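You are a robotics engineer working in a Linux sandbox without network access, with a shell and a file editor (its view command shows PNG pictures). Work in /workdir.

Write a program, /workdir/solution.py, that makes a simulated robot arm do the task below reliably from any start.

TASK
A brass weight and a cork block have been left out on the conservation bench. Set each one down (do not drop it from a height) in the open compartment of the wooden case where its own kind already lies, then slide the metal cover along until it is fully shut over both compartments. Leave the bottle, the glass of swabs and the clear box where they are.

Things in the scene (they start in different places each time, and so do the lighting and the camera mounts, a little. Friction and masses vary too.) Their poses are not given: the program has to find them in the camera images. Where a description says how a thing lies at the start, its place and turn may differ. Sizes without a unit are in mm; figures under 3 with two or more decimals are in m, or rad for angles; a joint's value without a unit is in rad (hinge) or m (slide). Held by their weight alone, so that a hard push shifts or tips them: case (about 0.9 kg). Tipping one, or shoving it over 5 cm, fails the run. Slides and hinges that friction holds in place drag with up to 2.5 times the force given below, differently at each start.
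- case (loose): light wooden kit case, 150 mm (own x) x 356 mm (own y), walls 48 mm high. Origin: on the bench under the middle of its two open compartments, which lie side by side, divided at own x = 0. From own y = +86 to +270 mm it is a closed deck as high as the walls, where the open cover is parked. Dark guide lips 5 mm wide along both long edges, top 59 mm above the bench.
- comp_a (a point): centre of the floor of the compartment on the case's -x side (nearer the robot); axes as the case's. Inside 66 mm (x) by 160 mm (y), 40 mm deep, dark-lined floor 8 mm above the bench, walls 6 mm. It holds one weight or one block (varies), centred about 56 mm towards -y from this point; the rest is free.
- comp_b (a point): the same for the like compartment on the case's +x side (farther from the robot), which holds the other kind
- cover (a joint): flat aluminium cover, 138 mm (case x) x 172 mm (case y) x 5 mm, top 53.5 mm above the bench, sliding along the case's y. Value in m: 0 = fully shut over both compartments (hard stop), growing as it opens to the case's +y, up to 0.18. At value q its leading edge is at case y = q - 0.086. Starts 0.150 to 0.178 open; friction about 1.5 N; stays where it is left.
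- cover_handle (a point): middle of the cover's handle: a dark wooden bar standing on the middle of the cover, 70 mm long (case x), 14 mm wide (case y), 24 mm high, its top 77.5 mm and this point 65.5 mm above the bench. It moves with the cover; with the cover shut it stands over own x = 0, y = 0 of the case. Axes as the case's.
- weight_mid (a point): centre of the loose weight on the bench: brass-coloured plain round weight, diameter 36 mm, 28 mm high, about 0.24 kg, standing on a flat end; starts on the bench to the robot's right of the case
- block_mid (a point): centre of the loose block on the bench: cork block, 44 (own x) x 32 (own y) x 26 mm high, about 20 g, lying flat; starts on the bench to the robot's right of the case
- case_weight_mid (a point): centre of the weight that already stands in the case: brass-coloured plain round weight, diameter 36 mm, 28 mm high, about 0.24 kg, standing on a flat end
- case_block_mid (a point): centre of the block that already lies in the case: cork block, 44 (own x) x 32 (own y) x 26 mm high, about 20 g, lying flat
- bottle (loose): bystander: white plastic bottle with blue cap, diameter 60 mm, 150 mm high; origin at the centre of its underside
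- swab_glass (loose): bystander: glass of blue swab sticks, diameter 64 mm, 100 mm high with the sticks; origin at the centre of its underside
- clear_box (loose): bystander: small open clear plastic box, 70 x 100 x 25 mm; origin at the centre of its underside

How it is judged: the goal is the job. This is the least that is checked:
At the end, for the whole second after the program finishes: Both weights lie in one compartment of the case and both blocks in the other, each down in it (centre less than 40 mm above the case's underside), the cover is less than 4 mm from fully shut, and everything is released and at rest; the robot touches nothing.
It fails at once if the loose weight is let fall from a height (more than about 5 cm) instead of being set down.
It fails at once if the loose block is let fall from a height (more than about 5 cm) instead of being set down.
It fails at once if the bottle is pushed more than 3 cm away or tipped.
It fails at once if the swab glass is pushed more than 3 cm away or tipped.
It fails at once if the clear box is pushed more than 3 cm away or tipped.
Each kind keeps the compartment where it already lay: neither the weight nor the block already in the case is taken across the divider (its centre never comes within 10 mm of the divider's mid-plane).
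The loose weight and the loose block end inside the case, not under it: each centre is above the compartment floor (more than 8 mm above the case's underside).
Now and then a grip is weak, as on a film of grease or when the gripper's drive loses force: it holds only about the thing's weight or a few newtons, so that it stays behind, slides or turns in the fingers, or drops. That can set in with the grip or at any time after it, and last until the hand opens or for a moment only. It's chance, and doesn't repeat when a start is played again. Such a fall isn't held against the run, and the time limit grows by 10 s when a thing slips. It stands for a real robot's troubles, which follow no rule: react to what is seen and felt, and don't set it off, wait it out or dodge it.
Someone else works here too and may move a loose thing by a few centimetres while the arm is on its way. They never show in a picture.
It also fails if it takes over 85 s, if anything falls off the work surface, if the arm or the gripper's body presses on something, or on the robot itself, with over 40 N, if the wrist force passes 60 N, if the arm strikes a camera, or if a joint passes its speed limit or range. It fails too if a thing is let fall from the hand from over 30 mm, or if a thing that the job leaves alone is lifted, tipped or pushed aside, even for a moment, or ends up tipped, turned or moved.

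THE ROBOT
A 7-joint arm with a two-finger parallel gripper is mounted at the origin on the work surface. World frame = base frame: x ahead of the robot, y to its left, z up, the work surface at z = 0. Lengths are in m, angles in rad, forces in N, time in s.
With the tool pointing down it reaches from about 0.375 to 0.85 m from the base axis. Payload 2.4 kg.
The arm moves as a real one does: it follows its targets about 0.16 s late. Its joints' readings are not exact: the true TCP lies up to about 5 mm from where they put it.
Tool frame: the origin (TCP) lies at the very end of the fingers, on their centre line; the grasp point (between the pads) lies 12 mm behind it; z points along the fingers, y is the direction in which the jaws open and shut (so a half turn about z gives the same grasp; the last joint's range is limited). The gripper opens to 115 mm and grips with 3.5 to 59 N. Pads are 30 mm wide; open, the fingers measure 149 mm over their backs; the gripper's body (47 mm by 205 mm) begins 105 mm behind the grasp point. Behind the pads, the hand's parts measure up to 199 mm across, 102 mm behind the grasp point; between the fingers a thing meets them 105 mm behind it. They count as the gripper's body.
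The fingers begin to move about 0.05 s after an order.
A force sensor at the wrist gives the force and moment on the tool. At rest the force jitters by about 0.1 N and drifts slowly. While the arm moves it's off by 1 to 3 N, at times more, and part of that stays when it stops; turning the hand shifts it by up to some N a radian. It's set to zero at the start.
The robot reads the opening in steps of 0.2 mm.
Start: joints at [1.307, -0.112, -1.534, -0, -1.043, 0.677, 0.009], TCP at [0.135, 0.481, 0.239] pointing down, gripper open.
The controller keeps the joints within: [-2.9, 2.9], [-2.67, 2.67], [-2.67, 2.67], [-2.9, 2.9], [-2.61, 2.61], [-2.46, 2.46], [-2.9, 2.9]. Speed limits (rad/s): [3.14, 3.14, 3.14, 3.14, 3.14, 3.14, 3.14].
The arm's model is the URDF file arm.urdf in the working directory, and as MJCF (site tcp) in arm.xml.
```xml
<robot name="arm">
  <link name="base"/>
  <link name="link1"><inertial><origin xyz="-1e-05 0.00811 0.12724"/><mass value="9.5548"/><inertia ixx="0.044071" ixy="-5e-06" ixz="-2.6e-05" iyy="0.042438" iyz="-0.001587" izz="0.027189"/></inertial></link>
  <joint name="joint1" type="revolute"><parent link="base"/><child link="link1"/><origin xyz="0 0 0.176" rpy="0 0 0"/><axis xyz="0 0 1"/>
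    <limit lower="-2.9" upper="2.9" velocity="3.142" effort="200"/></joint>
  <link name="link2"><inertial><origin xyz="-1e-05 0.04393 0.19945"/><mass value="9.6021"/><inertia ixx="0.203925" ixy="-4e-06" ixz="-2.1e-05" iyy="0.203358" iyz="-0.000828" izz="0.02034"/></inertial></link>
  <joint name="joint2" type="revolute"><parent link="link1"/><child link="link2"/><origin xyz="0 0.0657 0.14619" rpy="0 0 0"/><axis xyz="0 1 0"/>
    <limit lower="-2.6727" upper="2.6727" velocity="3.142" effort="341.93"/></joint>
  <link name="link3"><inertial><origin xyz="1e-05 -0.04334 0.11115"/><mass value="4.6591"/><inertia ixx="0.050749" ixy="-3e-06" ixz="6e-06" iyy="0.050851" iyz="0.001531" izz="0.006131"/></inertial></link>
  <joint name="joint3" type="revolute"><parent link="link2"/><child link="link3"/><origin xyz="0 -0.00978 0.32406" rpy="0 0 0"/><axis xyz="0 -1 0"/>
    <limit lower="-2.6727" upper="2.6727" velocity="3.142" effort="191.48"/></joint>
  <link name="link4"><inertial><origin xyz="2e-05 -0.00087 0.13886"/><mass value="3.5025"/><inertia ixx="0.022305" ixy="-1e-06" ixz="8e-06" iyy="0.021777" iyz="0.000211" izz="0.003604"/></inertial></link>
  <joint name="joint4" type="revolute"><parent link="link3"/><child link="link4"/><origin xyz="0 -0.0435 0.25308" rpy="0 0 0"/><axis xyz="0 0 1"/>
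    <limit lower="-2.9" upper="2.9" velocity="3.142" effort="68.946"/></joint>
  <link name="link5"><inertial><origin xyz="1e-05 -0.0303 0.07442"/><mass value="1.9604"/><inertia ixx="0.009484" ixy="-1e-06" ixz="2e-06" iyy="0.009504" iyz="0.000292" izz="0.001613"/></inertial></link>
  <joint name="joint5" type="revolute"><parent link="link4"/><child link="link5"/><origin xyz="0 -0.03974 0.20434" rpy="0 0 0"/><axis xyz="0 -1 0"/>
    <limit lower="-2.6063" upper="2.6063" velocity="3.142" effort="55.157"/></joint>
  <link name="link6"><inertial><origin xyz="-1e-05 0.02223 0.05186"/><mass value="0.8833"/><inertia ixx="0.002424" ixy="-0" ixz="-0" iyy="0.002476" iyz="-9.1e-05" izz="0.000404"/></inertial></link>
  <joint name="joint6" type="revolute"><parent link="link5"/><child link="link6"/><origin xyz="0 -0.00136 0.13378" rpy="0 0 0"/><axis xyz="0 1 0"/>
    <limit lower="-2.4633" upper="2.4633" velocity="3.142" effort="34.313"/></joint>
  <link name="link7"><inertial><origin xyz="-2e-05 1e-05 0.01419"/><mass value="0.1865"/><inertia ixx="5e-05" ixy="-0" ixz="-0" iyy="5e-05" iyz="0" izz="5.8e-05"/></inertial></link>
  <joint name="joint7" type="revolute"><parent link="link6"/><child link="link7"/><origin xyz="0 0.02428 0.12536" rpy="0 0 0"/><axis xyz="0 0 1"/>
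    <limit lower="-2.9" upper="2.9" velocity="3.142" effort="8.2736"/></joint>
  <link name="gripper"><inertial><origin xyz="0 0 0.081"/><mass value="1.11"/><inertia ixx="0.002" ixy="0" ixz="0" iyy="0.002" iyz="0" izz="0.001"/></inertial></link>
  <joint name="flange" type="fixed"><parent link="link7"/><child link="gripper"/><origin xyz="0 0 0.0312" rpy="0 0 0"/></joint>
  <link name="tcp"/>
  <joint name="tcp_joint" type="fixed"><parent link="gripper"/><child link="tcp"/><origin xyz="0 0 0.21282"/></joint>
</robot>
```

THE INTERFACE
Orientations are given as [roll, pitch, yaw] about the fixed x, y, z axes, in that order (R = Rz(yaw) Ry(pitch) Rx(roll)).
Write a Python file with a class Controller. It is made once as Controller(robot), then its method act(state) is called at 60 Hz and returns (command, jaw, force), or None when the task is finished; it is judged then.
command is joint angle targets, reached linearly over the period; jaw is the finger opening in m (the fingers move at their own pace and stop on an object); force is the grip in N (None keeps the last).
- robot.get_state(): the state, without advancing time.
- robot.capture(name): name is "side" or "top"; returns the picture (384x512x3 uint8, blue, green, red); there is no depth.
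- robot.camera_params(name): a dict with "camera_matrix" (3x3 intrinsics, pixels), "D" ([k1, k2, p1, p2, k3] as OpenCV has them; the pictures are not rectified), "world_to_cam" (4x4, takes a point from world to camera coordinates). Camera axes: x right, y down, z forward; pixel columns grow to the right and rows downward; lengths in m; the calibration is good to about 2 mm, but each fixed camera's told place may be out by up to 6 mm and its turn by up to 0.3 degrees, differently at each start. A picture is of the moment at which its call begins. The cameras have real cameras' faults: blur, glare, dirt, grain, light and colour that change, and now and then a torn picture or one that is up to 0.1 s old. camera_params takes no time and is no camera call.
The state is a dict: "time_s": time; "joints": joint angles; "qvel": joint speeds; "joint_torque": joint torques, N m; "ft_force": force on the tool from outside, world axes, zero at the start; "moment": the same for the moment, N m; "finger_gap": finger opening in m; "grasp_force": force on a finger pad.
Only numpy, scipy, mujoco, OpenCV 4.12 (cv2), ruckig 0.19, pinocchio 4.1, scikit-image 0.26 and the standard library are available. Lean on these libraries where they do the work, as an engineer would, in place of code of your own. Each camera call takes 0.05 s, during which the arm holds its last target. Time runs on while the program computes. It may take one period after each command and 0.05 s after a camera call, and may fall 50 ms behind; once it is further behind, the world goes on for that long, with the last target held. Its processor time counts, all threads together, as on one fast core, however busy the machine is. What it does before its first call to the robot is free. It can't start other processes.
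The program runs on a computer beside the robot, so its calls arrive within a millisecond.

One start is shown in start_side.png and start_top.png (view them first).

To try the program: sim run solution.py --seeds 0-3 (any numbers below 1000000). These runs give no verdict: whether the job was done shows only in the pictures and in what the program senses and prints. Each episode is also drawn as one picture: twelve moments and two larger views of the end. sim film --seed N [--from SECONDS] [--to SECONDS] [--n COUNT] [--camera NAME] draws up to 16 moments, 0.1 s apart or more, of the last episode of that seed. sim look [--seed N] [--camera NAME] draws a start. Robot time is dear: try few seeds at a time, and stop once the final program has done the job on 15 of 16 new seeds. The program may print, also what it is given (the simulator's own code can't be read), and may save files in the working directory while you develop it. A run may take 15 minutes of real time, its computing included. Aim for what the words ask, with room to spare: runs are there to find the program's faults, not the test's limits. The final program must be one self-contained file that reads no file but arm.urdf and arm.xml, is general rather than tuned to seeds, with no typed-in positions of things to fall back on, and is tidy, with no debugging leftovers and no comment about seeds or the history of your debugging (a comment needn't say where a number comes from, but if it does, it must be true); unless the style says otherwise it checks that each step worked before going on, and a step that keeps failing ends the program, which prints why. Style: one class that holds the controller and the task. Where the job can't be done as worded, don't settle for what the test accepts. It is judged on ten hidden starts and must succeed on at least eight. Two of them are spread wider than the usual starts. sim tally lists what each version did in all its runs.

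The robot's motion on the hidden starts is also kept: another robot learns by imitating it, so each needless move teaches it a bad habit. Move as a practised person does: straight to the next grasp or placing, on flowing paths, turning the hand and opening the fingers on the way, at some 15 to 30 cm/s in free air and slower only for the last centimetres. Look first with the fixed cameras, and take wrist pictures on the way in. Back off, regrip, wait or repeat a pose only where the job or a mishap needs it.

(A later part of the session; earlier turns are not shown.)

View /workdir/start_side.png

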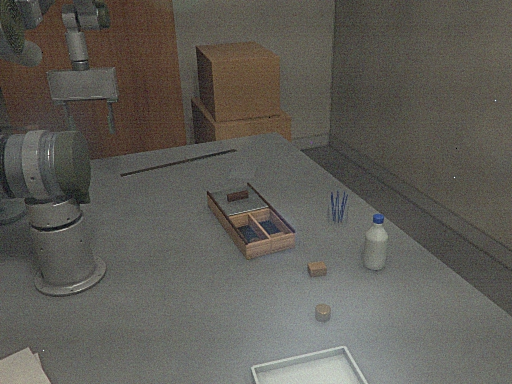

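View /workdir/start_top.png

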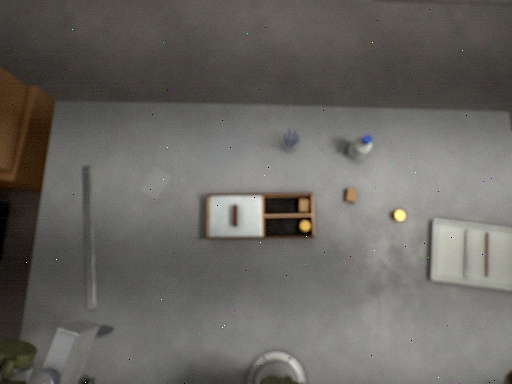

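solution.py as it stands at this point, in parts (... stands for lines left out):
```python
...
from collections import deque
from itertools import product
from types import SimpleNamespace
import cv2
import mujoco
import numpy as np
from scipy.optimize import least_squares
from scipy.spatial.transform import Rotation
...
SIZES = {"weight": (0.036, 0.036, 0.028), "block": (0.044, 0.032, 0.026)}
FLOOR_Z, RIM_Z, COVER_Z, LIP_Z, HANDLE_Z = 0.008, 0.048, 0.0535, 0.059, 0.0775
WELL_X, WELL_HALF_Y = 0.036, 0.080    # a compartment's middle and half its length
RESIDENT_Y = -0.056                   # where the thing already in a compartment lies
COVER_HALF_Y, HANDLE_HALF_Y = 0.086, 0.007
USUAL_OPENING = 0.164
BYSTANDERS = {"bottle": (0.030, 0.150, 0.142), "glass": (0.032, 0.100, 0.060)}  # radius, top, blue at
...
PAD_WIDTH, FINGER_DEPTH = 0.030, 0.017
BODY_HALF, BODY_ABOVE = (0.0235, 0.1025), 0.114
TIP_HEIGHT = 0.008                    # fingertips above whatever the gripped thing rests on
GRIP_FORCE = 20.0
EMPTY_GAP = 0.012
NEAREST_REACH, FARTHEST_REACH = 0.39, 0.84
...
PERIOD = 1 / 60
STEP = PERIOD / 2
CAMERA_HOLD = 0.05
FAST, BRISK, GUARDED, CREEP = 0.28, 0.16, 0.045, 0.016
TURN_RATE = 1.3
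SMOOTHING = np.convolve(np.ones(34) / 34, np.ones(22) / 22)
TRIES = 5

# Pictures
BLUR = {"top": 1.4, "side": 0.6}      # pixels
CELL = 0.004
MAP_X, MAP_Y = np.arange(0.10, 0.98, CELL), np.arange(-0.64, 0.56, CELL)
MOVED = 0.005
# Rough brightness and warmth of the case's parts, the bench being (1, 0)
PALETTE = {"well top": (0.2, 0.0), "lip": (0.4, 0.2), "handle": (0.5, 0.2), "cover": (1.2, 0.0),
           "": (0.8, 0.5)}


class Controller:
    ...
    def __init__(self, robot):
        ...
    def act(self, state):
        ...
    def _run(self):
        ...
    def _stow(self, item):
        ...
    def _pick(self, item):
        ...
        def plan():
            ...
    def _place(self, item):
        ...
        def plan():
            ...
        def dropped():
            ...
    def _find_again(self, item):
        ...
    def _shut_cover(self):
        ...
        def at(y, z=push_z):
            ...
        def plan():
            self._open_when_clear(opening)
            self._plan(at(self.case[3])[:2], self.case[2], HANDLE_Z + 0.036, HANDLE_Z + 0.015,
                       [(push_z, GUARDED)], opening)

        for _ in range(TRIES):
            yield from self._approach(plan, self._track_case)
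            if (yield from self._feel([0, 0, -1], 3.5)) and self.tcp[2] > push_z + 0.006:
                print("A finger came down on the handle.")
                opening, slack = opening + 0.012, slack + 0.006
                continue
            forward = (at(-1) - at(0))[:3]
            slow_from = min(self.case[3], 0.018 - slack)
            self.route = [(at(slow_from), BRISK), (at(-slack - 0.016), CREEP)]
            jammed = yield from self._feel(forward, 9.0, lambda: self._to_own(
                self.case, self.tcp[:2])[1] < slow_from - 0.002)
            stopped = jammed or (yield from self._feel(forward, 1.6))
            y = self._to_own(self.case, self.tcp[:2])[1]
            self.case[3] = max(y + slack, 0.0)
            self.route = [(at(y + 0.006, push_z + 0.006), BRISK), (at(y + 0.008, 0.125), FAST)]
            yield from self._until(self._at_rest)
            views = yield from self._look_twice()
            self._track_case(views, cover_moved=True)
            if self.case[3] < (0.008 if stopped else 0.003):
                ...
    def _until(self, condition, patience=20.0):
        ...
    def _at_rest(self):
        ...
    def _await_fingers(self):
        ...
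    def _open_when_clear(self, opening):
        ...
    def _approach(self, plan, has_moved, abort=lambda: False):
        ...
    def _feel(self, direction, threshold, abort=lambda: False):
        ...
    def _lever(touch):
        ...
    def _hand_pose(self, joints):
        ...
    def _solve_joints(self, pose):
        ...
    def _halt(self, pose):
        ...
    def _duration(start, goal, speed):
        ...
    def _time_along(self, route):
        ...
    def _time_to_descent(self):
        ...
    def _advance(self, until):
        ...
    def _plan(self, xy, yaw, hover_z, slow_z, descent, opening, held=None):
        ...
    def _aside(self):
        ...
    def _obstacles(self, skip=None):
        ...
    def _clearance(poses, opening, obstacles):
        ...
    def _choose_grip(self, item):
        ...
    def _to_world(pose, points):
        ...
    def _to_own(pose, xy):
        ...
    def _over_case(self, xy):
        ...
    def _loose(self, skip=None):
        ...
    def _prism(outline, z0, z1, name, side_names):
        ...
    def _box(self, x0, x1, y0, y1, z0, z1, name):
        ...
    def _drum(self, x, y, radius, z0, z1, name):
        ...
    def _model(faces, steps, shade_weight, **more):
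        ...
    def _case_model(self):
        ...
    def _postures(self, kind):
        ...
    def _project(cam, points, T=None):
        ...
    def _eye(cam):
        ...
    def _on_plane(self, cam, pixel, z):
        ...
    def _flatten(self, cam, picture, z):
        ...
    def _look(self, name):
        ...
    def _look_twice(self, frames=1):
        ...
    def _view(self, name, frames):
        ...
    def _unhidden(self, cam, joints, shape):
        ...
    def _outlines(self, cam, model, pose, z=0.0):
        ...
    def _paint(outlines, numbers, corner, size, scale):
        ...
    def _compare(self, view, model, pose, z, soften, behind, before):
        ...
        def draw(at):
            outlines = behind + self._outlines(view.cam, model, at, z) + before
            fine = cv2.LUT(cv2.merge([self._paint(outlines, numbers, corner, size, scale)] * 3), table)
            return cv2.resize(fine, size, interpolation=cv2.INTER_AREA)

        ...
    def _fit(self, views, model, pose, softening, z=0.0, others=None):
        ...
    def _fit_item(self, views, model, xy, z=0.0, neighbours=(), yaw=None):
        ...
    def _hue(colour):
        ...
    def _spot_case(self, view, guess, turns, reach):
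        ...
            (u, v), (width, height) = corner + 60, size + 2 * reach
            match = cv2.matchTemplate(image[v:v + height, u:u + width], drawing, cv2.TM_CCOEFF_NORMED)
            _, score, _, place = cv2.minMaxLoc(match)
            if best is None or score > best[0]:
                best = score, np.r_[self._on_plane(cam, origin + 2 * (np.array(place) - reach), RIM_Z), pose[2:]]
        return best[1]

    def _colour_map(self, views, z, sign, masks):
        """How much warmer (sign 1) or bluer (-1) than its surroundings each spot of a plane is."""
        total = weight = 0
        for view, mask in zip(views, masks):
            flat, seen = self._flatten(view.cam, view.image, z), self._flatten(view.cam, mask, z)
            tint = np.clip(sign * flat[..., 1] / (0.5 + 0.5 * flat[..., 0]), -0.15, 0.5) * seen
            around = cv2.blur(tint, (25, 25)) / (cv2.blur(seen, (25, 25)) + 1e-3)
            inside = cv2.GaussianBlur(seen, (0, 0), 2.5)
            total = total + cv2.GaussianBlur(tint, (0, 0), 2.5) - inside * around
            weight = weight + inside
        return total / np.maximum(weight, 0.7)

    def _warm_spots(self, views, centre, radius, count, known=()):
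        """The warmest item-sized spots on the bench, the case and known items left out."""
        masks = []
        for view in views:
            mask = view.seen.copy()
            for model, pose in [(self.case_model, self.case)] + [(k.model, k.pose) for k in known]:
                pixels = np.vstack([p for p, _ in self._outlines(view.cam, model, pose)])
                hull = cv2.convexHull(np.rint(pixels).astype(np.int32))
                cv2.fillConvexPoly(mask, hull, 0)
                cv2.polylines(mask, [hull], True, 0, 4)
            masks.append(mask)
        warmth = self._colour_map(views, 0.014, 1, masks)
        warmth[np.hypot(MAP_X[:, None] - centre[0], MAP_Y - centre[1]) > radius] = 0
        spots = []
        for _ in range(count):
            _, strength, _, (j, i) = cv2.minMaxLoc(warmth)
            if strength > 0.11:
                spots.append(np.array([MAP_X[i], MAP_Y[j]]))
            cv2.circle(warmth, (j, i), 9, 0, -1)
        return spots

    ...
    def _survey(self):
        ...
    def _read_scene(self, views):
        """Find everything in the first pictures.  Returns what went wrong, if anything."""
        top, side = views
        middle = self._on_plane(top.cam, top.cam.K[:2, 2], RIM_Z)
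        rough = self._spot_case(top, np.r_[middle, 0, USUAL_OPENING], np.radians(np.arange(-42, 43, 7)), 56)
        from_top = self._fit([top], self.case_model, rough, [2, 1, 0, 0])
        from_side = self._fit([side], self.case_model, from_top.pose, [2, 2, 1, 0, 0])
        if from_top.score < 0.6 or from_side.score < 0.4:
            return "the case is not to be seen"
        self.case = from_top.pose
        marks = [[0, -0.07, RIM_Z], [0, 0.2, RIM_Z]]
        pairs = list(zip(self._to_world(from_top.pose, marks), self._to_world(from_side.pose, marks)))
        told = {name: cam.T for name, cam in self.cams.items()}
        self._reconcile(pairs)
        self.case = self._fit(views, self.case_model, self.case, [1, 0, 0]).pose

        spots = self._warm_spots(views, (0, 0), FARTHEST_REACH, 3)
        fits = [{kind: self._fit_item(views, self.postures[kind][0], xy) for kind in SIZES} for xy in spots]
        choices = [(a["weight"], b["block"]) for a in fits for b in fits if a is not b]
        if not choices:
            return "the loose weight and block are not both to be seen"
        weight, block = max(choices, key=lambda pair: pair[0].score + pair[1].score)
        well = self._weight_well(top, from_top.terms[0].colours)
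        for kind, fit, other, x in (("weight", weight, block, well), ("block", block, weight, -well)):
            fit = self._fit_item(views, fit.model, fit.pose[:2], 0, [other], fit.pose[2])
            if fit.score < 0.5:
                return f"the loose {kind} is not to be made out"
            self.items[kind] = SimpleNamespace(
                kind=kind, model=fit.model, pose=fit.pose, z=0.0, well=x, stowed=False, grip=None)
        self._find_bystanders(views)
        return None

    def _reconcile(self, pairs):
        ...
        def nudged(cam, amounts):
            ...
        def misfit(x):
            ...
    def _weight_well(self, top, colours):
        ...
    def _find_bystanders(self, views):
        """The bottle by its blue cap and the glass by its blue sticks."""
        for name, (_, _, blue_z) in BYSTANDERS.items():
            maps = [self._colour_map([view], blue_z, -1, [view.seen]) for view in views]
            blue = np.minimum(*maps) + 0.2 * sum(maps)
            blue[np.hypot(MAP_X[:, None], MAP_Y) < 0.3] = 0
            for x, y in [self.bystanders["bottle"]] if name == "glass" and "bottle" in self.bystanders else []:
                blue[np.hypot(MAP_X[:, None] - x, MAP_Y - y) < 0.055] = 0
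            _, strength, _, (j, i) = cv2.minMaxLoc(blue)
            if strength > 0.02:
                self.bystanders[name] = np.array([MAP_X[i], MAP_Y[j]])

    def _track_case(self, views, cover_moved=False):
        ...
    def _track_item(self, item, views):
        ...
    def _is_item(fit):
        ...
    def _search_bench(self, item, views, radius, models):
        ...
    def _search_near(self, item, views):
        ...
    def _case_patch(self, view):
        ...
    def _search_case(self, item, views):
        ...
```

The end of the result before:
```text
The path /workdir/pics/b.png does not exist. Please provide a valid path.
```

```bash
cd /workdir; python3 - <<'E'
s=open('solution.py').read()
s=s.replace("""            outlines = behind + self._outlines(view.cam, model, at, z) + before
""","""            moved = [face for face in self._outlines(view.cam, model, at, z) if face[1] in numbers]
            outlines = behind + moved + before
""")
open('solution.py','w').write(s)
E
export OMP_NUM_THREADS=1 OPENBLAS_NUM_THREADS=1; python3 t2.py | sed 's/np.float64//g;s/array//g;s/dict_values//'
```

View /workdir/pics/b.png

```text
0 None 0.47s [ 504.2 -135.2  -12.2  170. ] ([(([ 392.7, -397.1,    0. ]), (-0.036)), (([ 593.7, -330.5,   35.9]), (0.036))]) [([ 772., -240.]), ([784.,  84.])]
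       top case [ 0.1 -0.1  0.   0.6] 0.94 12ms side case [-0.4 -0.7  0.1 -1.2] 0.87 11ms weight [ 0.  -0.7  0. ] 0.96 10ms block [-0.8 -1.4  0.5] 0.92 11ms
1 None 0.42s [646.2  23.7  11.3 157.2] ([(([ 644. , -245.3,    0. ]), (0.036)), (([ 495.9, -344.2,   -2.8]), (-0.036))]) [([ 768., -184.]), ([800.,  36.])]
       top case [0.5 0.  0.2 0. ] 0.96 10ms side case [-0.4 -1.  -0.3  1.7] 0.86 10ms weight [-1.8 -4.   0. ] 0.92 9ms block [-0.8 -2.2  0.5] 0.96 11ms
2 None 0.42s [ 559.8 -100.   -10.2  165.7] ([(([ 591.3, -245.5,    0. ]), (0.036)), (([ 343.7, -288. ,  -10.1]), (-0.036))]) [([ 756., -208.]), ([556., 116.])]
       top case [-0.  -0.5  0.1  0.7] 0.93 11ms side case [-0.  -0.   0.2  0.2] 0.90 10ms weight [0.5 0.5 0. ] 0.88 10ms block [-0.1 -1.  -1.2] 0.90 10ms
3 None 0.44s [505.9 -45.9   1.9 150.1] ([(([ 472.9, -413.2,    0. ]), (-0.036)), (([ 536.5, -318. ,  -13.3]), (0.036))]) [([ 728., -276.]), ([460., 152.])]
       top case [ 0.5  0.8  0.1 -0.1] 0.92 10ms side case [-1.1 -1.  -0.2 -2.3] 0.83 11ms weight [-0.   1.7  0. ] 0.88 9ms block [-1.1  0.5 -1.6] 0.85 10ms
4 None 0.44s [582.3 -53.1 -10.6 165.5] ([(([ 477.2, -201.5,    0. ]), (0.036)), (([ 524. , -285.7,  -15.4]), (-0.036))]) [([ 784., -260.]), ([816.,  88.])]
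       top case [-0.1 -0.2 -0.2  0.5] 0.91 12ms side case [ 1.   2.5  0.3 -8. ] 0.87 11ms weight [ 0.2 -3.3  0. ] 0.82 10ms block [-0.5 -2.5 -0.9] 0.88 10ms
5 None 0.43s [542.5  79.7  -5.2 148.3] ([(([ 420.9, -238.9,    0. ]), (0.036)), (([ 600.6, -346.8,  -31. ]), (-0.036))]) [([ 864., -164.]), ([504., 144.])]
       top case [ 0.1 -0.3  0.1  0.1] 0.93 11ms side case [-0.3 -1.3 -0.1  0.7] 0.86 10ms weight [ 0.7 -1.6  0. ] 0.91 9ms block [ 0.4 -0.2 -0.6] 0.93 10ms
6 None 0.43s [507.5  49.8  -2.8 176.1] ([(([ 519.2, -261.9,    0. ]), (-0.036)), (([ 516.3, -167.5,  -34. ]), (0.036))]) [([640., -76.]), ([776.,  68.])]
       top case [ 0.3 -0.3 -0.   0.6] 0.95 10ms side case [ 0.1 -0.4 -0.4 -5. ] 0.90 10ms weight [-0.4  1.   0. ] 0.90 10ms block [0.2 0.5 0.4] 0.93 10ms
7 None 0.46s [629.2 -84.7  -6.9 157. ] ([(([ 578.2, -240.3,    0. ]), (-0.036)), (([ 453.7, -269.4,  -15.4]), (0.036))]) [([ 788., -212.]), ([608., 124.])]
       top case [ 0.3 -0.1  0.1  0.6] 0.94 11ms side case [-1.2 -1.1 -0.1  0.6] 0.78 11ms weight [ 0.2 -0.5  0. ] 0.91 11ms block [-0.1 -0.7 -1.5] 0.91 11ms
8 None 0.46s [523.9  14.8   7.  174.5] ([(([ 488.3, -196.3,    0. ]), (-0.036)), (([ 533.6, -349.1,  -34.2]), (0.036))]) [([ 732., -116.]), ([788.,  12.])]
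       top case [ 0.1  0.5 -0.2 -0.2] 0.93 11ms side case [-0.1  1.1 -0.  -2.9] 0.96 11ms weight [-0.8 -3.   0. ] 0.89 9ms block [-0.2 -0.8 -0.2] 0.95 11ms
9 None 0.45s [513.2  31.6   7.1 169.9] ([(([ 600.5, -278.4,    0. ]), (-0.036)), (([ 529. , -325.2,  -25.7]), (0.036))]) [([ 728., -200.]), ([468.,  12.])]
       top case [ 0.2 -0.7  0.2  0.6] 0.92 11ms side case [-0.7 -1.2 -0.1  0.1] 0.83 11ms weight [-0.9 -0.9  0. ] 0.93 10ms block [-0.1  0.   1. ] 0.93 11ms
10 None 0.44s [566.1  -7.1  -9.  161.4] ([(([ 490. , -315.7,    0. ]), (0.036)), (([ 586.4, -276.8,    6.5]), (-0.036))]) [([ 736., -144.]), ([764.,  52.])]
       top case [ 0.1 -0.2 -0.1  0.3] 0.94 11ms side case [ 0.4  0.8  0.  -1. ] 0.86 10ms weight [ 0.1 -1.4  0. ] 0.95 9ms block [ 0.1 -0.7  0.3] 0.94 10ms
11 None 0.43s [528.3  78.8 -11.9 154.2] ([(([ 343.7, -424.8,    0. ]), (-0.036)), (([ 544.6, -433.3,  -14.1]), (0.036))]) [([ 784., -216.]), ([884., 132.])]
       top case [-0.2 -0.2 -0.2 -0.6] 0.84 11ms side case [ 0.9  2.2  0.2 -5.8] 0.85 9ms weight [-0.4 -0.8  0. ] 0.90 10ms block [-0.1 -1.1 -0.1] 0.93 10ms
12 None 0.43s [643.4  75.6  -7.9 159. ] ([(([ 549.6, -435.1,    0. ]), (-0.036)), (([ 477.7, -269.3,  -20.6]), (0.036))]) [([ 788., -188.]), ([832., 104.])]
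       top case [-0.2  0.   0.1  0.4] 0.96 11ms side case [-0.4  1.3  0.3  4.7] 0.93 10ms weight [ 0.1 -0.2  0. ] 0.90 10ms block [ 0.1 -0.6 -0.9] 0.95 10ms
13 None 0.44s [561.3 -43.7  -5.9 152. ] ([(([ 497. , -297.8,    0. ]), (-0.036)), (([ 658.9, -267. ,  -20.7]), (0.036))]) [([ 776., -236.]), ([608., 160.])]
       top case [ 0.2 -0.1  0.1  1.7] 0.91 12ms side case [-0.4 -0.6  0.2 -2. ] 0.91 11ms weight [-0.3 -0.3  0. ] 0.97 10ms block [-0.5 -1.  -0.5] 0.93 10ms
14 None 0.46s [622.8  16.8   9.3 169.5] ([(([ 507.5, -347.9,    0. ]), (0.036)), (([ 516.2, -230.7,    5. ]), (-0.036))]) [([ 768., -196.]), ([544., 220.])]
       top case [ 0.2 -0.5  0.5  1.1] 0.94 11ms side case [-1.1 -0.5  0.3 -0. ] 0.80 11ms weight [-1.2 -2.   0. ] 0.93 10ms block [-0.6 -1.9  2.3] 0.93 11ms
15 None 0.46s [605.4 108.7 -11.4 164.1] ([(([ 383. , -326.8,    0. ]), (-0.036)), (([ 558.2, -148.9,    2.3]), (0.036))]) [([ 752., -120.]), ([780., 140.])]
       top case [-0.2  0.5  0.  -0.2] 0.96 13ms side case [-0.6 -0.2 -0.   1.7] 0.84 10ms weight [-1.1 -0.1  0. ] 0.92 10ms block [-0.3 -1.4  0.2] 0.94 11ms
16 None 0.44s [524.7  12.7  -3.5 166. ] ([(([ 484.4, -296.4,    0. ]), (-0.036)), (([ 492.3, -223.8,  -21.6]), (0.036))]) [([ 724., -252.]), ([816.,  -4.])]
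       top case [-0.   0.1  0.   0.4] 0.94 10ms side case [0.4 1.4 0.3 2.1] 0.95 10ms weight [0.7 1.2 0. ] 0.90 9ms block [ 0.2 -0.2 -0.3] 0.97 11ms
17 None 0.42s [612.8 -30.1  -3.  155.8] ([(([ 465.9, -226.7,    0. ]), (0.036)), (([ 442.5, -304.5,  -49.5]), (-0.036))]) [([ 756., -188.]), ([584., 180.])]
       top case [ 0.2 -0.4 -0.   1.3] 0.94 10ms side case [-0.2 -1.9 -0.1 -1.5] 0.85 10ms weight [-1.3 -3.   0. ] 0.92 9ms block [ 0.4 -1.5  0.4] 0.87 13ms
18 None 0.43s [607.4  50.9 -10.4 175.5] ([(([ 448.8, -394.6,    0. ]), (-0.036)), (([ 376.2, -389.6,   -7.7]), (0.036))]) [([ 792., -228.]), ([740.,  28.])]
       top case [ 0.1 -0.4  0.1  0.7] 0.96 10ms side case [ 0.1 -0.4 -0.2 -5.5] 0.89 9ms weight [-0.3 -0.4  0. ] 0.93 9ms block [-0.3 -0.3  0.2] 0.95 11ms
19 None 0.41s [576.1  23.  -10.8 156.6] ([(([ 511.3, -167.9,    0. ]), (-0.036)), (([ 455.8, -362.9,  -32.9]), (0.036))]) [([ 752., -212.]), ([796., 116.])]
       top case [ 0.2  0.1  0.1 -0.4] 0.96 11ms side case [ 0.1  0.9 -0.   3.3] 0.96 10ms weight [-0.9 -2.2  0. ] 0.91 9ms block [-0.3 -0.9  0.1] 0.96 11ms
20 None 0.43s [498.5 -41.6   0.5 160.6] ([(([ 586.6, -358.6,    0. ]), (-0.036)), (([ 470.5, -450.9,    3.6]), (0.036))]) [([ 712., -280.]), ([792., -48.])]
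       top case [ 0.2  0.1 -0.5  0.6] 0.93 10ms side case [ 0.   0.2  0.2 -4. ] 0.95 11ms weight [-0.9 -0.2  0. ] 0.89 9ms block [-0.4  0.6  0.5] 0.95 12ms
21 None 0.44s [663.6 -64.4 -10.6 168.7] ([(([ 343.2, -384.4,    0. ]), (-0.036)), (([ 638. , -317.1,   37.4]), (0.036))]) [([ 708., -252.]), ([636.,  36.])]
       top case [0.3 0.  0.1 2.1] 0.92 11ms side case [-1.4 -0.6 -0.1 -1.7] 0.72 10ms weight [ 0.2 -1.   0. ] 0.91 10ms block [-0.1 -1.9 -0.9] 0.69 10ms
22 None 0.42s [583.6 -45.3   3.5 161.4] ([(([ 631.8, -237.4,    0. ]), (0.036)), (([ 502.2, -214.4,   27.3]), (-0.036))]) [([ 740., -200.]), ([536., 168.])]
       top case [-0.1  0.1 -0.2  0.2] 0.94 11ms side case [-0.3 -0.6 -0.  -1.2] 0.81 11ms weight [-0.3  0.   0. ] 0.88 9ms block [-0.4 -0.1  1.7] 0.90 11ms
23 None 0.42s [641.9 -40.8  -9.9 166.6] ([(([ 568.3, -237.5,    0. ]), (-0.036)), (([ 439.8, -382.6,  -37.9]), (0.036))]) [([ 748., -180.]), ([832., -36.])]
       top case [-0.5  0.2 -0.2 -0. ] 0.93 11ms side case [-0.6 -0.1  0.3 -1.7] 0.84 10ms weight [-0.9 -2.8  0. ] 0.87 9ms block [0.1 0.2 0.5] 0.94 11ms
```

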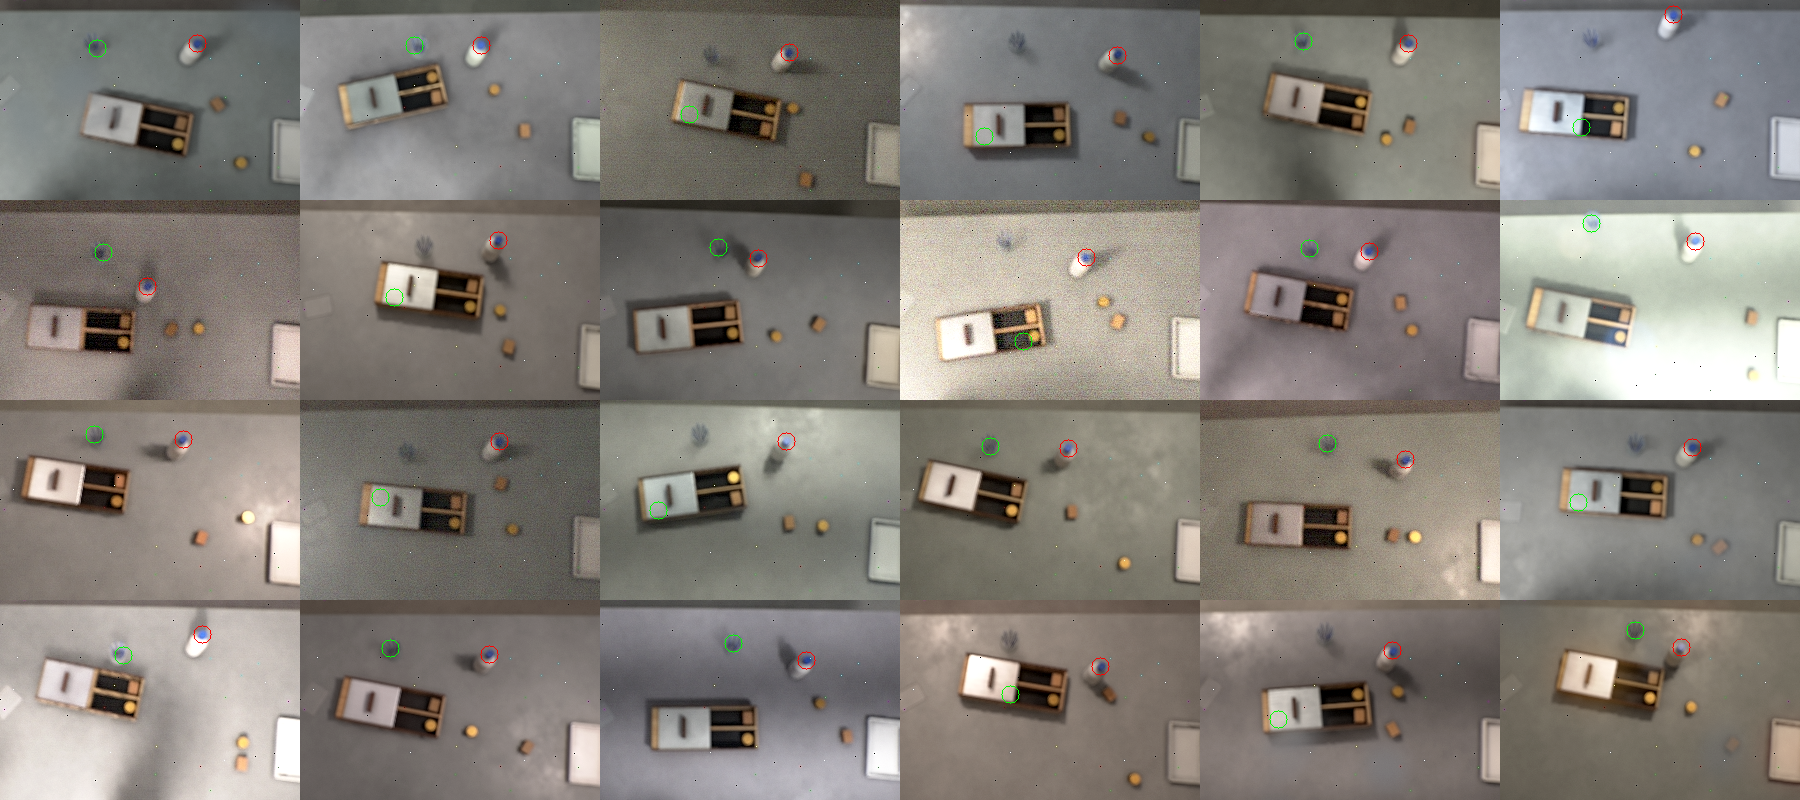

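```bash
cd /workdir; python3 - <<'E'
s=open('solution.py').read()
def rep(a,b):
    global s
    assert s.count(a)==1,a
    s=s.replace(a,b)
a=s.index("    def _colour_map("); b=s.index("        warmth[np.hypot(MAP_X")
s=s[:a]+'''    def _colour_map(self, views, z, sign, known=()):
        """How much warmer (sign 1) or bluer (-1) than its surroundings each spot of a plane is.

        The case and the known items are left out.
        """
        total = weight = 0
        for view in views:
            mask = view.seen.copy()
            for model, pose in [(self.case_model, self.case)] + [(k.model, k.pose) for k in known]:
                pixels = np.vstack([p for p, _ in self._outlines(view.cam, model, pose)])
                hull = cv2.convexHull(np.rint(pixels).astype(np.int32))
                cv2.fillConvexPoly(mask, hull, 0)
                cv2.polylines(mask, [hull], True, 0, 4)
            flat, seen = self._flatten(view.cam, view.image, z), self._flatten(view.cam, mask, z)
            tint = np.clip(sign * flat[..., 1] / (0.5 + 0.5 * flat[..., 0]), -0.15, 0.5) * seen
            around = cv2.blur(tint, (25, 25)) / (cv2.blur(seen, (25, 25)) + 1e-3)
            inside = cv2.GaussianBlur(seen, (0, 0), 2.5)
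            total = total + cv2.GaussianBlur(tint, (0, 0), 2.5) - inside * around
            weight = weight + inside
        return total / np.maximum(weight, 0.7)

    def _warm_spots(self, views, centre, radius, count, known=()):
        """The warmest item-sized spots on the bench within a circle."""
        warmth = self._colour_map(views, 0.014, 1, known)
'''+s[b:]
rep("blue_z, -1, [view.seen])","blue_z, -1)")
rep('''            for x, y in [self.bystanders["bottle"]] if name == "glass" and "bottle" in self.bystanders else []:
''','''            for x, y in self.bystanders.values():
''')
rep("        told = {name: cam.T for name, cam in self.cams.items()}\n","")
rep("MOVED = 0.005","MOVED = 0.007")
rep("(0.008 if stopped else 0.003)","(0.014 if stopped else 0.003)")
open('solution.py','w').write(s)
E
export OMP_NUM_THREADS=1 OPENBLAS_NUM_THREADS=1; python3 t2.py | grep -o '\[array(\[ *[0-9]*\., .*'
mkdir -p logs; cat > devtail.py <<'E'

import pickle as _pk, time as _t, builtins as _b
_Base=Controller
np.set_printoptions(precision=1,suppress=True,linewidth=200)
class _Rob:
    def __init__(s,r,c): s.r=r; s.c=c
    def __getattr__(s,n): return getattr(s.r,n)
    def capture(s,n):
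        im=s.r.capture(n); s.c.pics.append((s.c.state['time_s'],n,im,s.c.state)); return im
class Controller(_Base):
    def __init__(s,r):
        s.log=[]; s.pics=[]; super().__init__(_Rob(r,s))
        global print
        def print(*a): _b.print('%.2f'%s.state['time_s'],*a)
    def _feel(s,d,th,*a):
        r=yield from super()._feel(d,th,*a)
        print('feel',th,'tcp',s.tcp[:3]*1e3,'own',s._to_own(s.case,s.tcp[:2])*1e3,'gap %.1f'%(s.state['finger_gap']*1e3),r and (r.force,s._lever(r)*1e3))
        return r
    def _track_case(s,v,*a,**k):
        r=super()._track_case(v,*a,**k)
        if k or a: print('q seen %.1f'%(s.case[3]*1e3))
        return r
    def _read_scene(s,v):
        r=super()._read_scene(v); sc=[1e3,1e3,57.3,1e3]
        print(r,s.case*sc,[(i.pose*sc[:3]) for i in s.items.values()],[b*1e3 for b in s.bystanders.values()]); return r
    def act(s,st):
        t=_t.process_time()
        try: r=super().act(st)
        except Exception:
            s.dump(); raise
        s.log.append(np.r_[st['time_s'],SMOOTHING@s.trail,s.tcp,st['ft_force'],st['moment'],st['finger_gap'],st['grasp_force'],_t.process_time()-t])
        if r is None: s.dump()
        return r
    def dump(s):
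        n='/workdir/logs/%d_%d.pkl'%(s.case[0]*1e3,_t.time()%1e5); _b.print(n)
        _pk.dump(dict(log=np.array(s.log),pics=s.pics,cam={n:s.robot.camera_params(n) for n in s.cams}),open(n,'wb'))
E
cat solution.py devtail.py > dev.py; time sim run dev.py --seeds 0-1
```

```text
[array([ 772., -240.]), array([784.,  84.])]
[array([ 768., -184.]), array([800.,  36.])]
[array([ 756., -208.]), array([840., -76.])]
[array([ 728., -276.]), array([ 768., -316.])]
[array([ 784., -260.]), array([816.,  88.])]
[array([ 864., -164.]), array([804., 100.])]
[array([640., -76.]), array([776.,  68.])]
[array([ 788., -212.]), array([888., -64.])]
[array([ 732., -116.]), array([788.,  12.])]
[array([ 728., -200.]), array([812., -52.])]
[array([ 736., -144.]), array([764.,  52.])]
[array([ 784., -216.]), array([884., 132.])]
[array([ 788., -188.]), array([832., 104.])]
[array([ 776., -236.]), array([872., -96.])]
[array([ 768., -196.]), array([808.,  96.])]
[array([ 752., -120.]), array([780., 140.])]
[array([ 724., -252.]), array([816.,  -4.])]
[array([ 756., -188.]), array([856., -32.])]
[array([ 792., -228.]), array([740.,  28.])]
[array([ 752., -212.]), array([796., 116.])]
[array([ 712., -280.]), array([792., -48.])]
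[array([ 708., -252.]), array([ 792., -124.])]
[array([ 740., -200.]), array([824.,  16.])]
[array([ 748., -180.]), array([832., -36.])]
seed 0: ran (24.24 s, 0.59 s of it while the program computed)
  peaks (forces smoothed over 0.04 s; joint_speed as a share of its limit): {'wrist_N': 5.69, 'joint_speed': 0.45}
  printed:
    0.32 None [ 504.2 -135.2  -12.2  170. ] [array([ 392.7, -397. ,    0. ]), array([ 593.7, -330.5,   35.9])] [array([ 772., -240.]), array([784.,  84.])]
    5.97 feel 3.5 tcp [ 392.2 -397.     9.9] own [ -54.3 -279.5] gap 66.1 None
    9.82 feel 3.0 tcp [ 473.8 -107.2   16.1] own [-35.6  21. ] gap 35.5 (array([-1.2,  0.1,  4.8]), array([-55. ,   7.3]))
    12.47 feel 3.5 tcp [ 593.7 -330.7   10.2] own [ 128.7 -172.2] gap 62.0 None
    16.14 feel 3.0 tcp [ 543.8 -123.4   16.1] own [36.2 19.8] gap 32.0 (array([-1.4,  0.4,  2.9]), array([-83.7,  24. ]))
    18.31 feel 3.5 tcp [539.9  31.1  64.4] own [ -0.2 170.1] gap 42.1 None
    19.89 feel 9.0 tcp [ 504.2 -133.2   62.6] own [-0.4  1.9] gap 42.1 None
    21.84 feel 1.6 tcp [ 498.1 -163.7   62.5] own [  0.1 -29.2] gap 42.1 None
    22.77 q seen 0.0
    22.77 Done: weight and block are in the case and the cover is shut.
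    /workdir/logs/504_17914.pkl
seed 1: ran (24.57 s, 0.55 s of it while the program computed)
  peaks (forces smoothed over 0.04 s; joint_speed as a share of its limit): {'wrist_N': 5.84, 'joint_speed': 0.19}
  printed:
    0.32 None [646.3  23.7  11.3 157.2] [array([ 643.9, -245.3,    0. ]), array([ 495.9, -344.7,   -2.9])] [array([ 768., -184.]), array([796.,  32.])]
    5.33 feel 3.5 tcp [ 643.5 -245.4    9.9] own [ -55.5 -263.4] gap 66.1 None
    9.13 feel 3.0 tcp [678.5  47.1  16.4] own [36.1 16.6] gap 35.3 (array([-1. ,  0.1,  4.4]), array([-56.6,   2.9]))
    12.43 feel 3.5 tcp [ 495.4 -344.7    9.9] own [-220.2 -331.7] gap 62.0 None
    16.58 feel 3.0 tcp [608.5  32.1  16.3] own [-35.4  15.7] gap 31.8 (array([-0.9, -0. ,  1.7]), array([-56.6, -10.4]))
    18.72 feel 3.5 tcp [615.5 177.4  64.5] own [ -0.1 156.8] gap 42.1 None
    20.27 feel 9.0 tcp [646.6  25.5  63. ] own [0.7 1.7] gap 42.1 None
    22.17 feel 1.6 tcp [651.8  -4.9  62.4] own [ -0.2 -29.2] gap 42.1 None
    23.13 q seen 0.0
    23.13 Done: weight and block are in the case and the cover is shut.
    /workdir/logs/646_17915.pkl
seed 0 drawn, picture: /workdir/pics/film_27_0.png
seed 1 drawn, picture: /workdir/pics/film_27_1.png
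2 run

real	0m19.060s
user	0m0.016s
sys	0m0.012s
```

View /workdir/pics/film_27_0.png

```bash
cd /workdir; cat > plot.py <<'E'
import pickle,sys,numpy as np,cv2
d=pickle.load(open(sys.argv[1],'rb'));L=d['log']
t0,t1=(float(sys.argv[2]),float(sys.argv[3])) if len(sys.argv)>2 else (0,L[-1,0])
L=L[(L[:,0]>=t0)&(L[:,0]<=t1)];t=L[:,0]
v=np.r_[0,np.linalg.norm(np.diff(L[:,5:8],axis=0),axis=1)/np.diff(t)]
P=[('speed,z,gap',[v,L[:,7],L[:,15]]),('F',L[:,9:12].T),('M',L[:,12:15].T),('grip,cpu ms',[L[:,16],np.minimum(L[:,17]*1e3,100)])]
im=np.full((1000,1800,3),255,np.uint8)
for k,(n,S) in enumerate(P):
    lo,hi=np.min(S),np.max(S)
    for x in range(int(t0),int(t1)+1):
        u=int(50+(x-t0)/(t1-t0)*1740);cv2.line(im,(u,k*250),(u,k*250+250),(220,220,220));cv2.putText(im,str(x),(u,995),0,.4,0)
    for s,c in zip(S,[(0,0,255),(0,160,0),(255,0,0)]): cv2.polylines(im,[np.int32(np.c_[50+(t-t0)/(t1-t0)*1740,k*250+240-(s-lo)/(hi-lo)*225])],False,c,1,16)
    cv2.putText(im,f'{n} {hi:.2f}',(0,k*250+15),0,.5,0);cv2.putText(im,f'{lo:.2f}',(0,k*250+240),0,.5,0)
cv2.imwrite('pics/plot.png',im)
E
python3 plot.py logs/504_17914.pkl; python3 -c "
import pickle,numpy as np
np.set_printoptions(precision=2,suppress=True,linewidth=200,threshold=99999)
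for f in('504_17914','646_17915'):
  L=pickle.load(open('logs/%s.pkl'%f,'rb'))['log'];L[:,1:4]*=1e3;L[:,5:8]*=1e3
  print(L[(L[:,0]>19)&(L[:,0]<22.2)][::6][:,[0,6,9,10,11,12,13,16]])"
```

View /workdir/pics/plot.png

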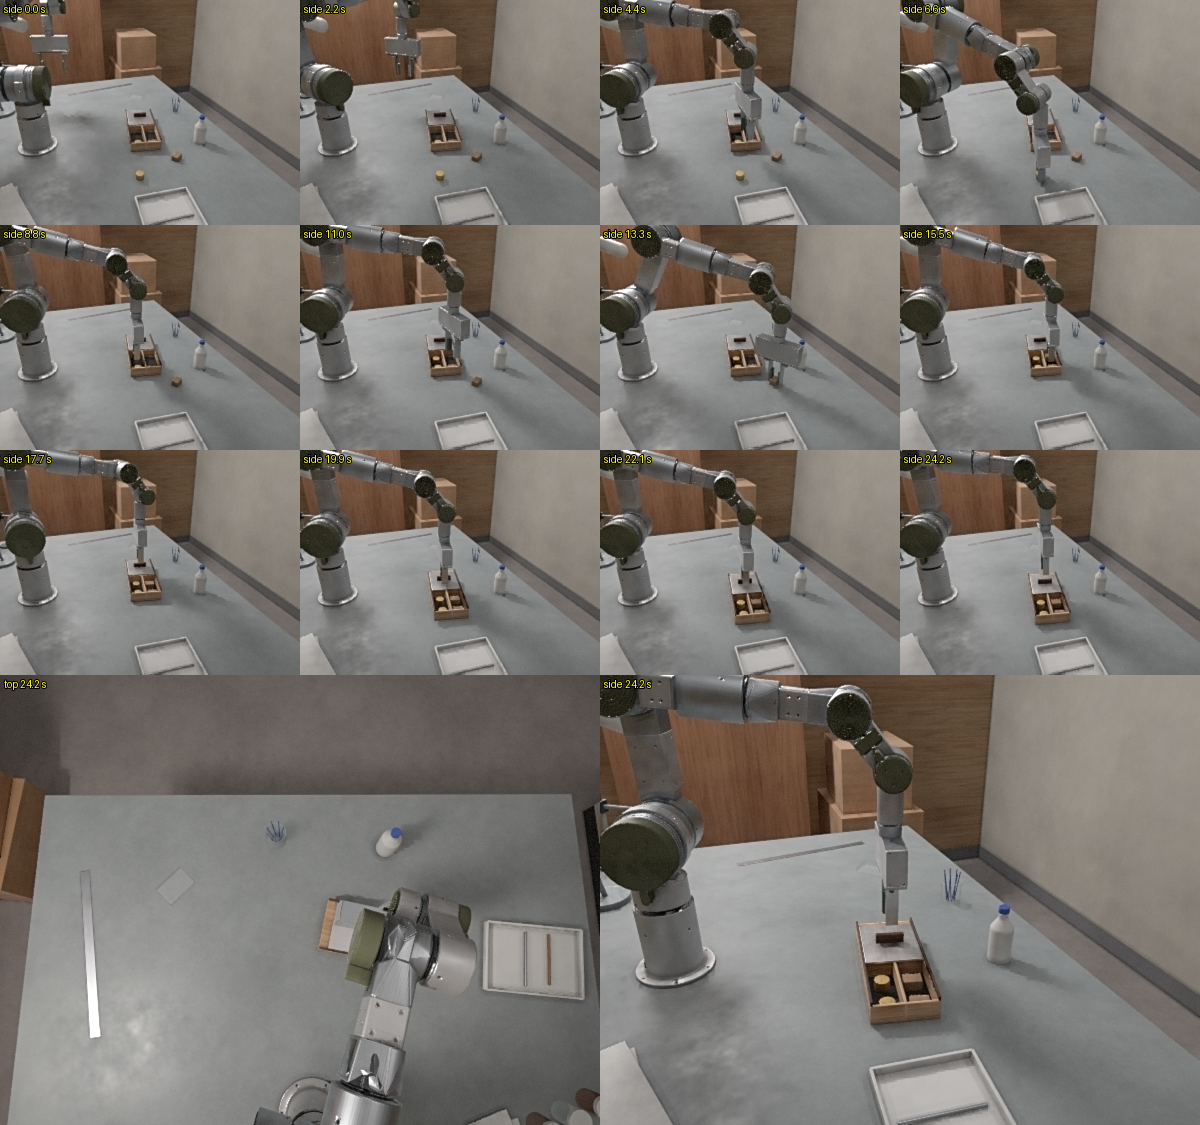

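```text
[[  19.01  -19.23    2.2    -0.39   -3.27    0.48   -0.16    1.45]
 [  19.11  -35.8     2.38   -0.96   -2.45    0.35   -0.19    1.21]
 [  19.21  -51.58    2.49   -0.33   -2.06    0.4    -0.18    1.32]
 [  19.31  -67.24    1.75   -0.61   -2.63    0.4    -0.12    1.33]
 [  19.41  -82.89    2.54   -0.46   -2.97    0.39   -0.19    1.32]
 [  19.51  -98.47    2.76   -0.93   -2.28    0.37   -0.15    1.26]
 [  19.61 -112.96    2.69   -0.52   -2.56    0.33   -0.14    1.18]
 [  19.71 -124.29    2.18   -2.     -1.96    0.2    -0.12    0.97]
 [  19.81 -130.65    2.61   -1.4    -2.38    0.27   -0.15    1.12]
 [  19.91 -133.58    2.59   -0.82   -2.19    0.35   -0.17    1.26]
 [  20.01 -135.22    2.62   -0.2    -2.3     0.43   -0.21    1.36]
 [  20.11 -136.78    2.98   -0.43   -2.17    0.42   -0.18    1.36]
 [  20.21 -138.4     2.59   -0.22   -2.17    0.43   -0.19    1.36]
 [  20.31 -139.97    2.48    0.39   -0.63    0.59   -0.17    1.59]
 [  20.41 -141.7     2.35    0.08   -0.47    0.54   -0.13    1.52]
 [  20.51 -143.36    2.53    0.08   -0.42    0.57   -0.13    1.57]
 [  20.61 -145.06    2.74    0.18   -0.19    0.59   -0.13    1.56]
 [  20.71 -146.68    2.78    0.33   -0.48    0.59   -0.17    1.6 ]
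 [  20.81 -148.27    2.34    0.14    0.01    0.58   -0.17    1.6 ]
 [  20.91 -149.85    2.55    0.13   -0.31    0.6    -0.19    1.61]
 [  21.01 -151.42    2.44    0.33   -0.05    0.59   -0.19    1.61]
 [  21.11 -152.97    2.87    0.12    0.3     0.58   -0.19    1.62]
 [  21.21 -154.54    2.65    0.11    0.33    0.61   -0.17    1.62]
 [  21.31 -156.1     2.36    0.37    0.      0.59   -0.2     1.62]
 [  21.41 -157.67    2.61    0.7     0.54    0.6    -0.21    1.62]
 [  21.51 -159.23    2.56    0.58    0.02    0.61   -0.2     1.63]
 [  21.61 -160.79    2.73    0.41    0.02    0.62   -0.2     1.63]
 [  21.71 -162.27    2.66    0.23    0.05    0.61   -0.19    1.63]
 [  21.81 -163.45    2.88    0.39    0.37    0.59   -0.2     1.63]
 [  21.91 -164.13    2.82    0.2     0.73    0.61   -0.21    1.62]
 [  22.01 -164.34    2.71    0.16   -0.07    0.54   -0.18    1.51]
 [  22.11 -164.42    3.43   -0.94   -3.31    0.3    -0.31    1.17]]
[[ 19.02 177.46  -2.07   0.5   -0.31   0.06   0.03   0.  ]
 [ 19.12 171.12  -2.41   0.41  -0.71   0.04   0.04   0.  ]
 [ 19.22 158.11  -1.87   0.09  -0.31  -0.01   0.06   0.  ]
 [ 19.32 144.29  -2.62   4.37  -1.37   0.91   0.21   1.9 ]
 [ 19.42 127.16  -2.68   2.57  -3.18   0.54   0.19   1.55]
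 [ 19.52 110.87  -2.12   2.42  -2.18   0.44   0.08   1.16]
 [ 19.62  95.1   -2.87   2.57  -0.06   0.57   0.1    1.37]
 [ 19.72  79.28  -3.4    1.76  -2.89   0.38   0.2    1.1 ]
 [ 19.82  63.95  -2.16   1.67  -1.8    0.4    0.21   1.15]
 [ 19.92  49.19  -2.45   1.71   1.15   0.52   0.19   1.27]
 [ 20.02  37.26  -2.22   1.98   1.62   0.57   0.09   1.31]
 [ 20.12  29.86  -2.42   2.51   2.1    0.64   0.09   1.52]
 [ 20.22  26.51  -2.36   3.21   2.33   0.73   0.05   1.61]
 [ 20.32  24.77  -1.99   3.15   2.15   0.78   0.     1.62]
 [ 20.42  23.15  -1.49   3.47   2.03   0.79  -0.04   1.62]
 [ 20.52  21.4   -1.43   3.48   2.17   0.83  -0.08   1.64]
 [ 20.62  19.34  -1.29   2.8    1.89   0.8   -0.16   1.61]
 [ 20.72  17.54  -0.99   3.02   2.36   0.82  -0.19   1.62]
 [ 20.82  15.83  -0.88   3.04   2.16   0.83  -0.23   1.62]
 [ 20.92  14.11  -1.47   3.     1.88   0.81  -0.18   1.6 ]
 [ 21.02  12.45  -1.28   3.16   2.2    0.79  -0.1    1.62]
 [ 21.12  10.88  -1.39   3.17   1.95   0.8   -0.09   1.62]
 [ 21.22   9.31  -1.28   3.07   1.81   0.78  -0.1    1.62]
 [ 21.32   7.74  -1.62   3.17   1.9    0.79  -0.1    1.61]
 [ 21.42   6.18  -1.41   3.36   1.97   0.78  -0.08   1.61]
 [ 21.52   4.6   -1.68   3.41   1.6    0.78  -0.08   1.61]
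 [ 21.62   3.04  -1.62   3.26   1.53   0.78  -0.08   1.61]
 [ 21.72   1.47  -1.58   3.19   1.54   0.77  -0.09   1.61]
 [ 21.82  -0.09  -1.23   3.45   1.54   0.78  -0.1    1.61]
 [ 21.92  -1.66  -1.76   3.29   1.33   0.76  -0.08   1.61]
 [ 22.02  -3.19  -1.69   3.22   0.8    0.79  -0.08   1.61]
 [ 22.12  -4.48  -1.37   3.31   0.79   0.75  -0.1    1.6 ]]
```

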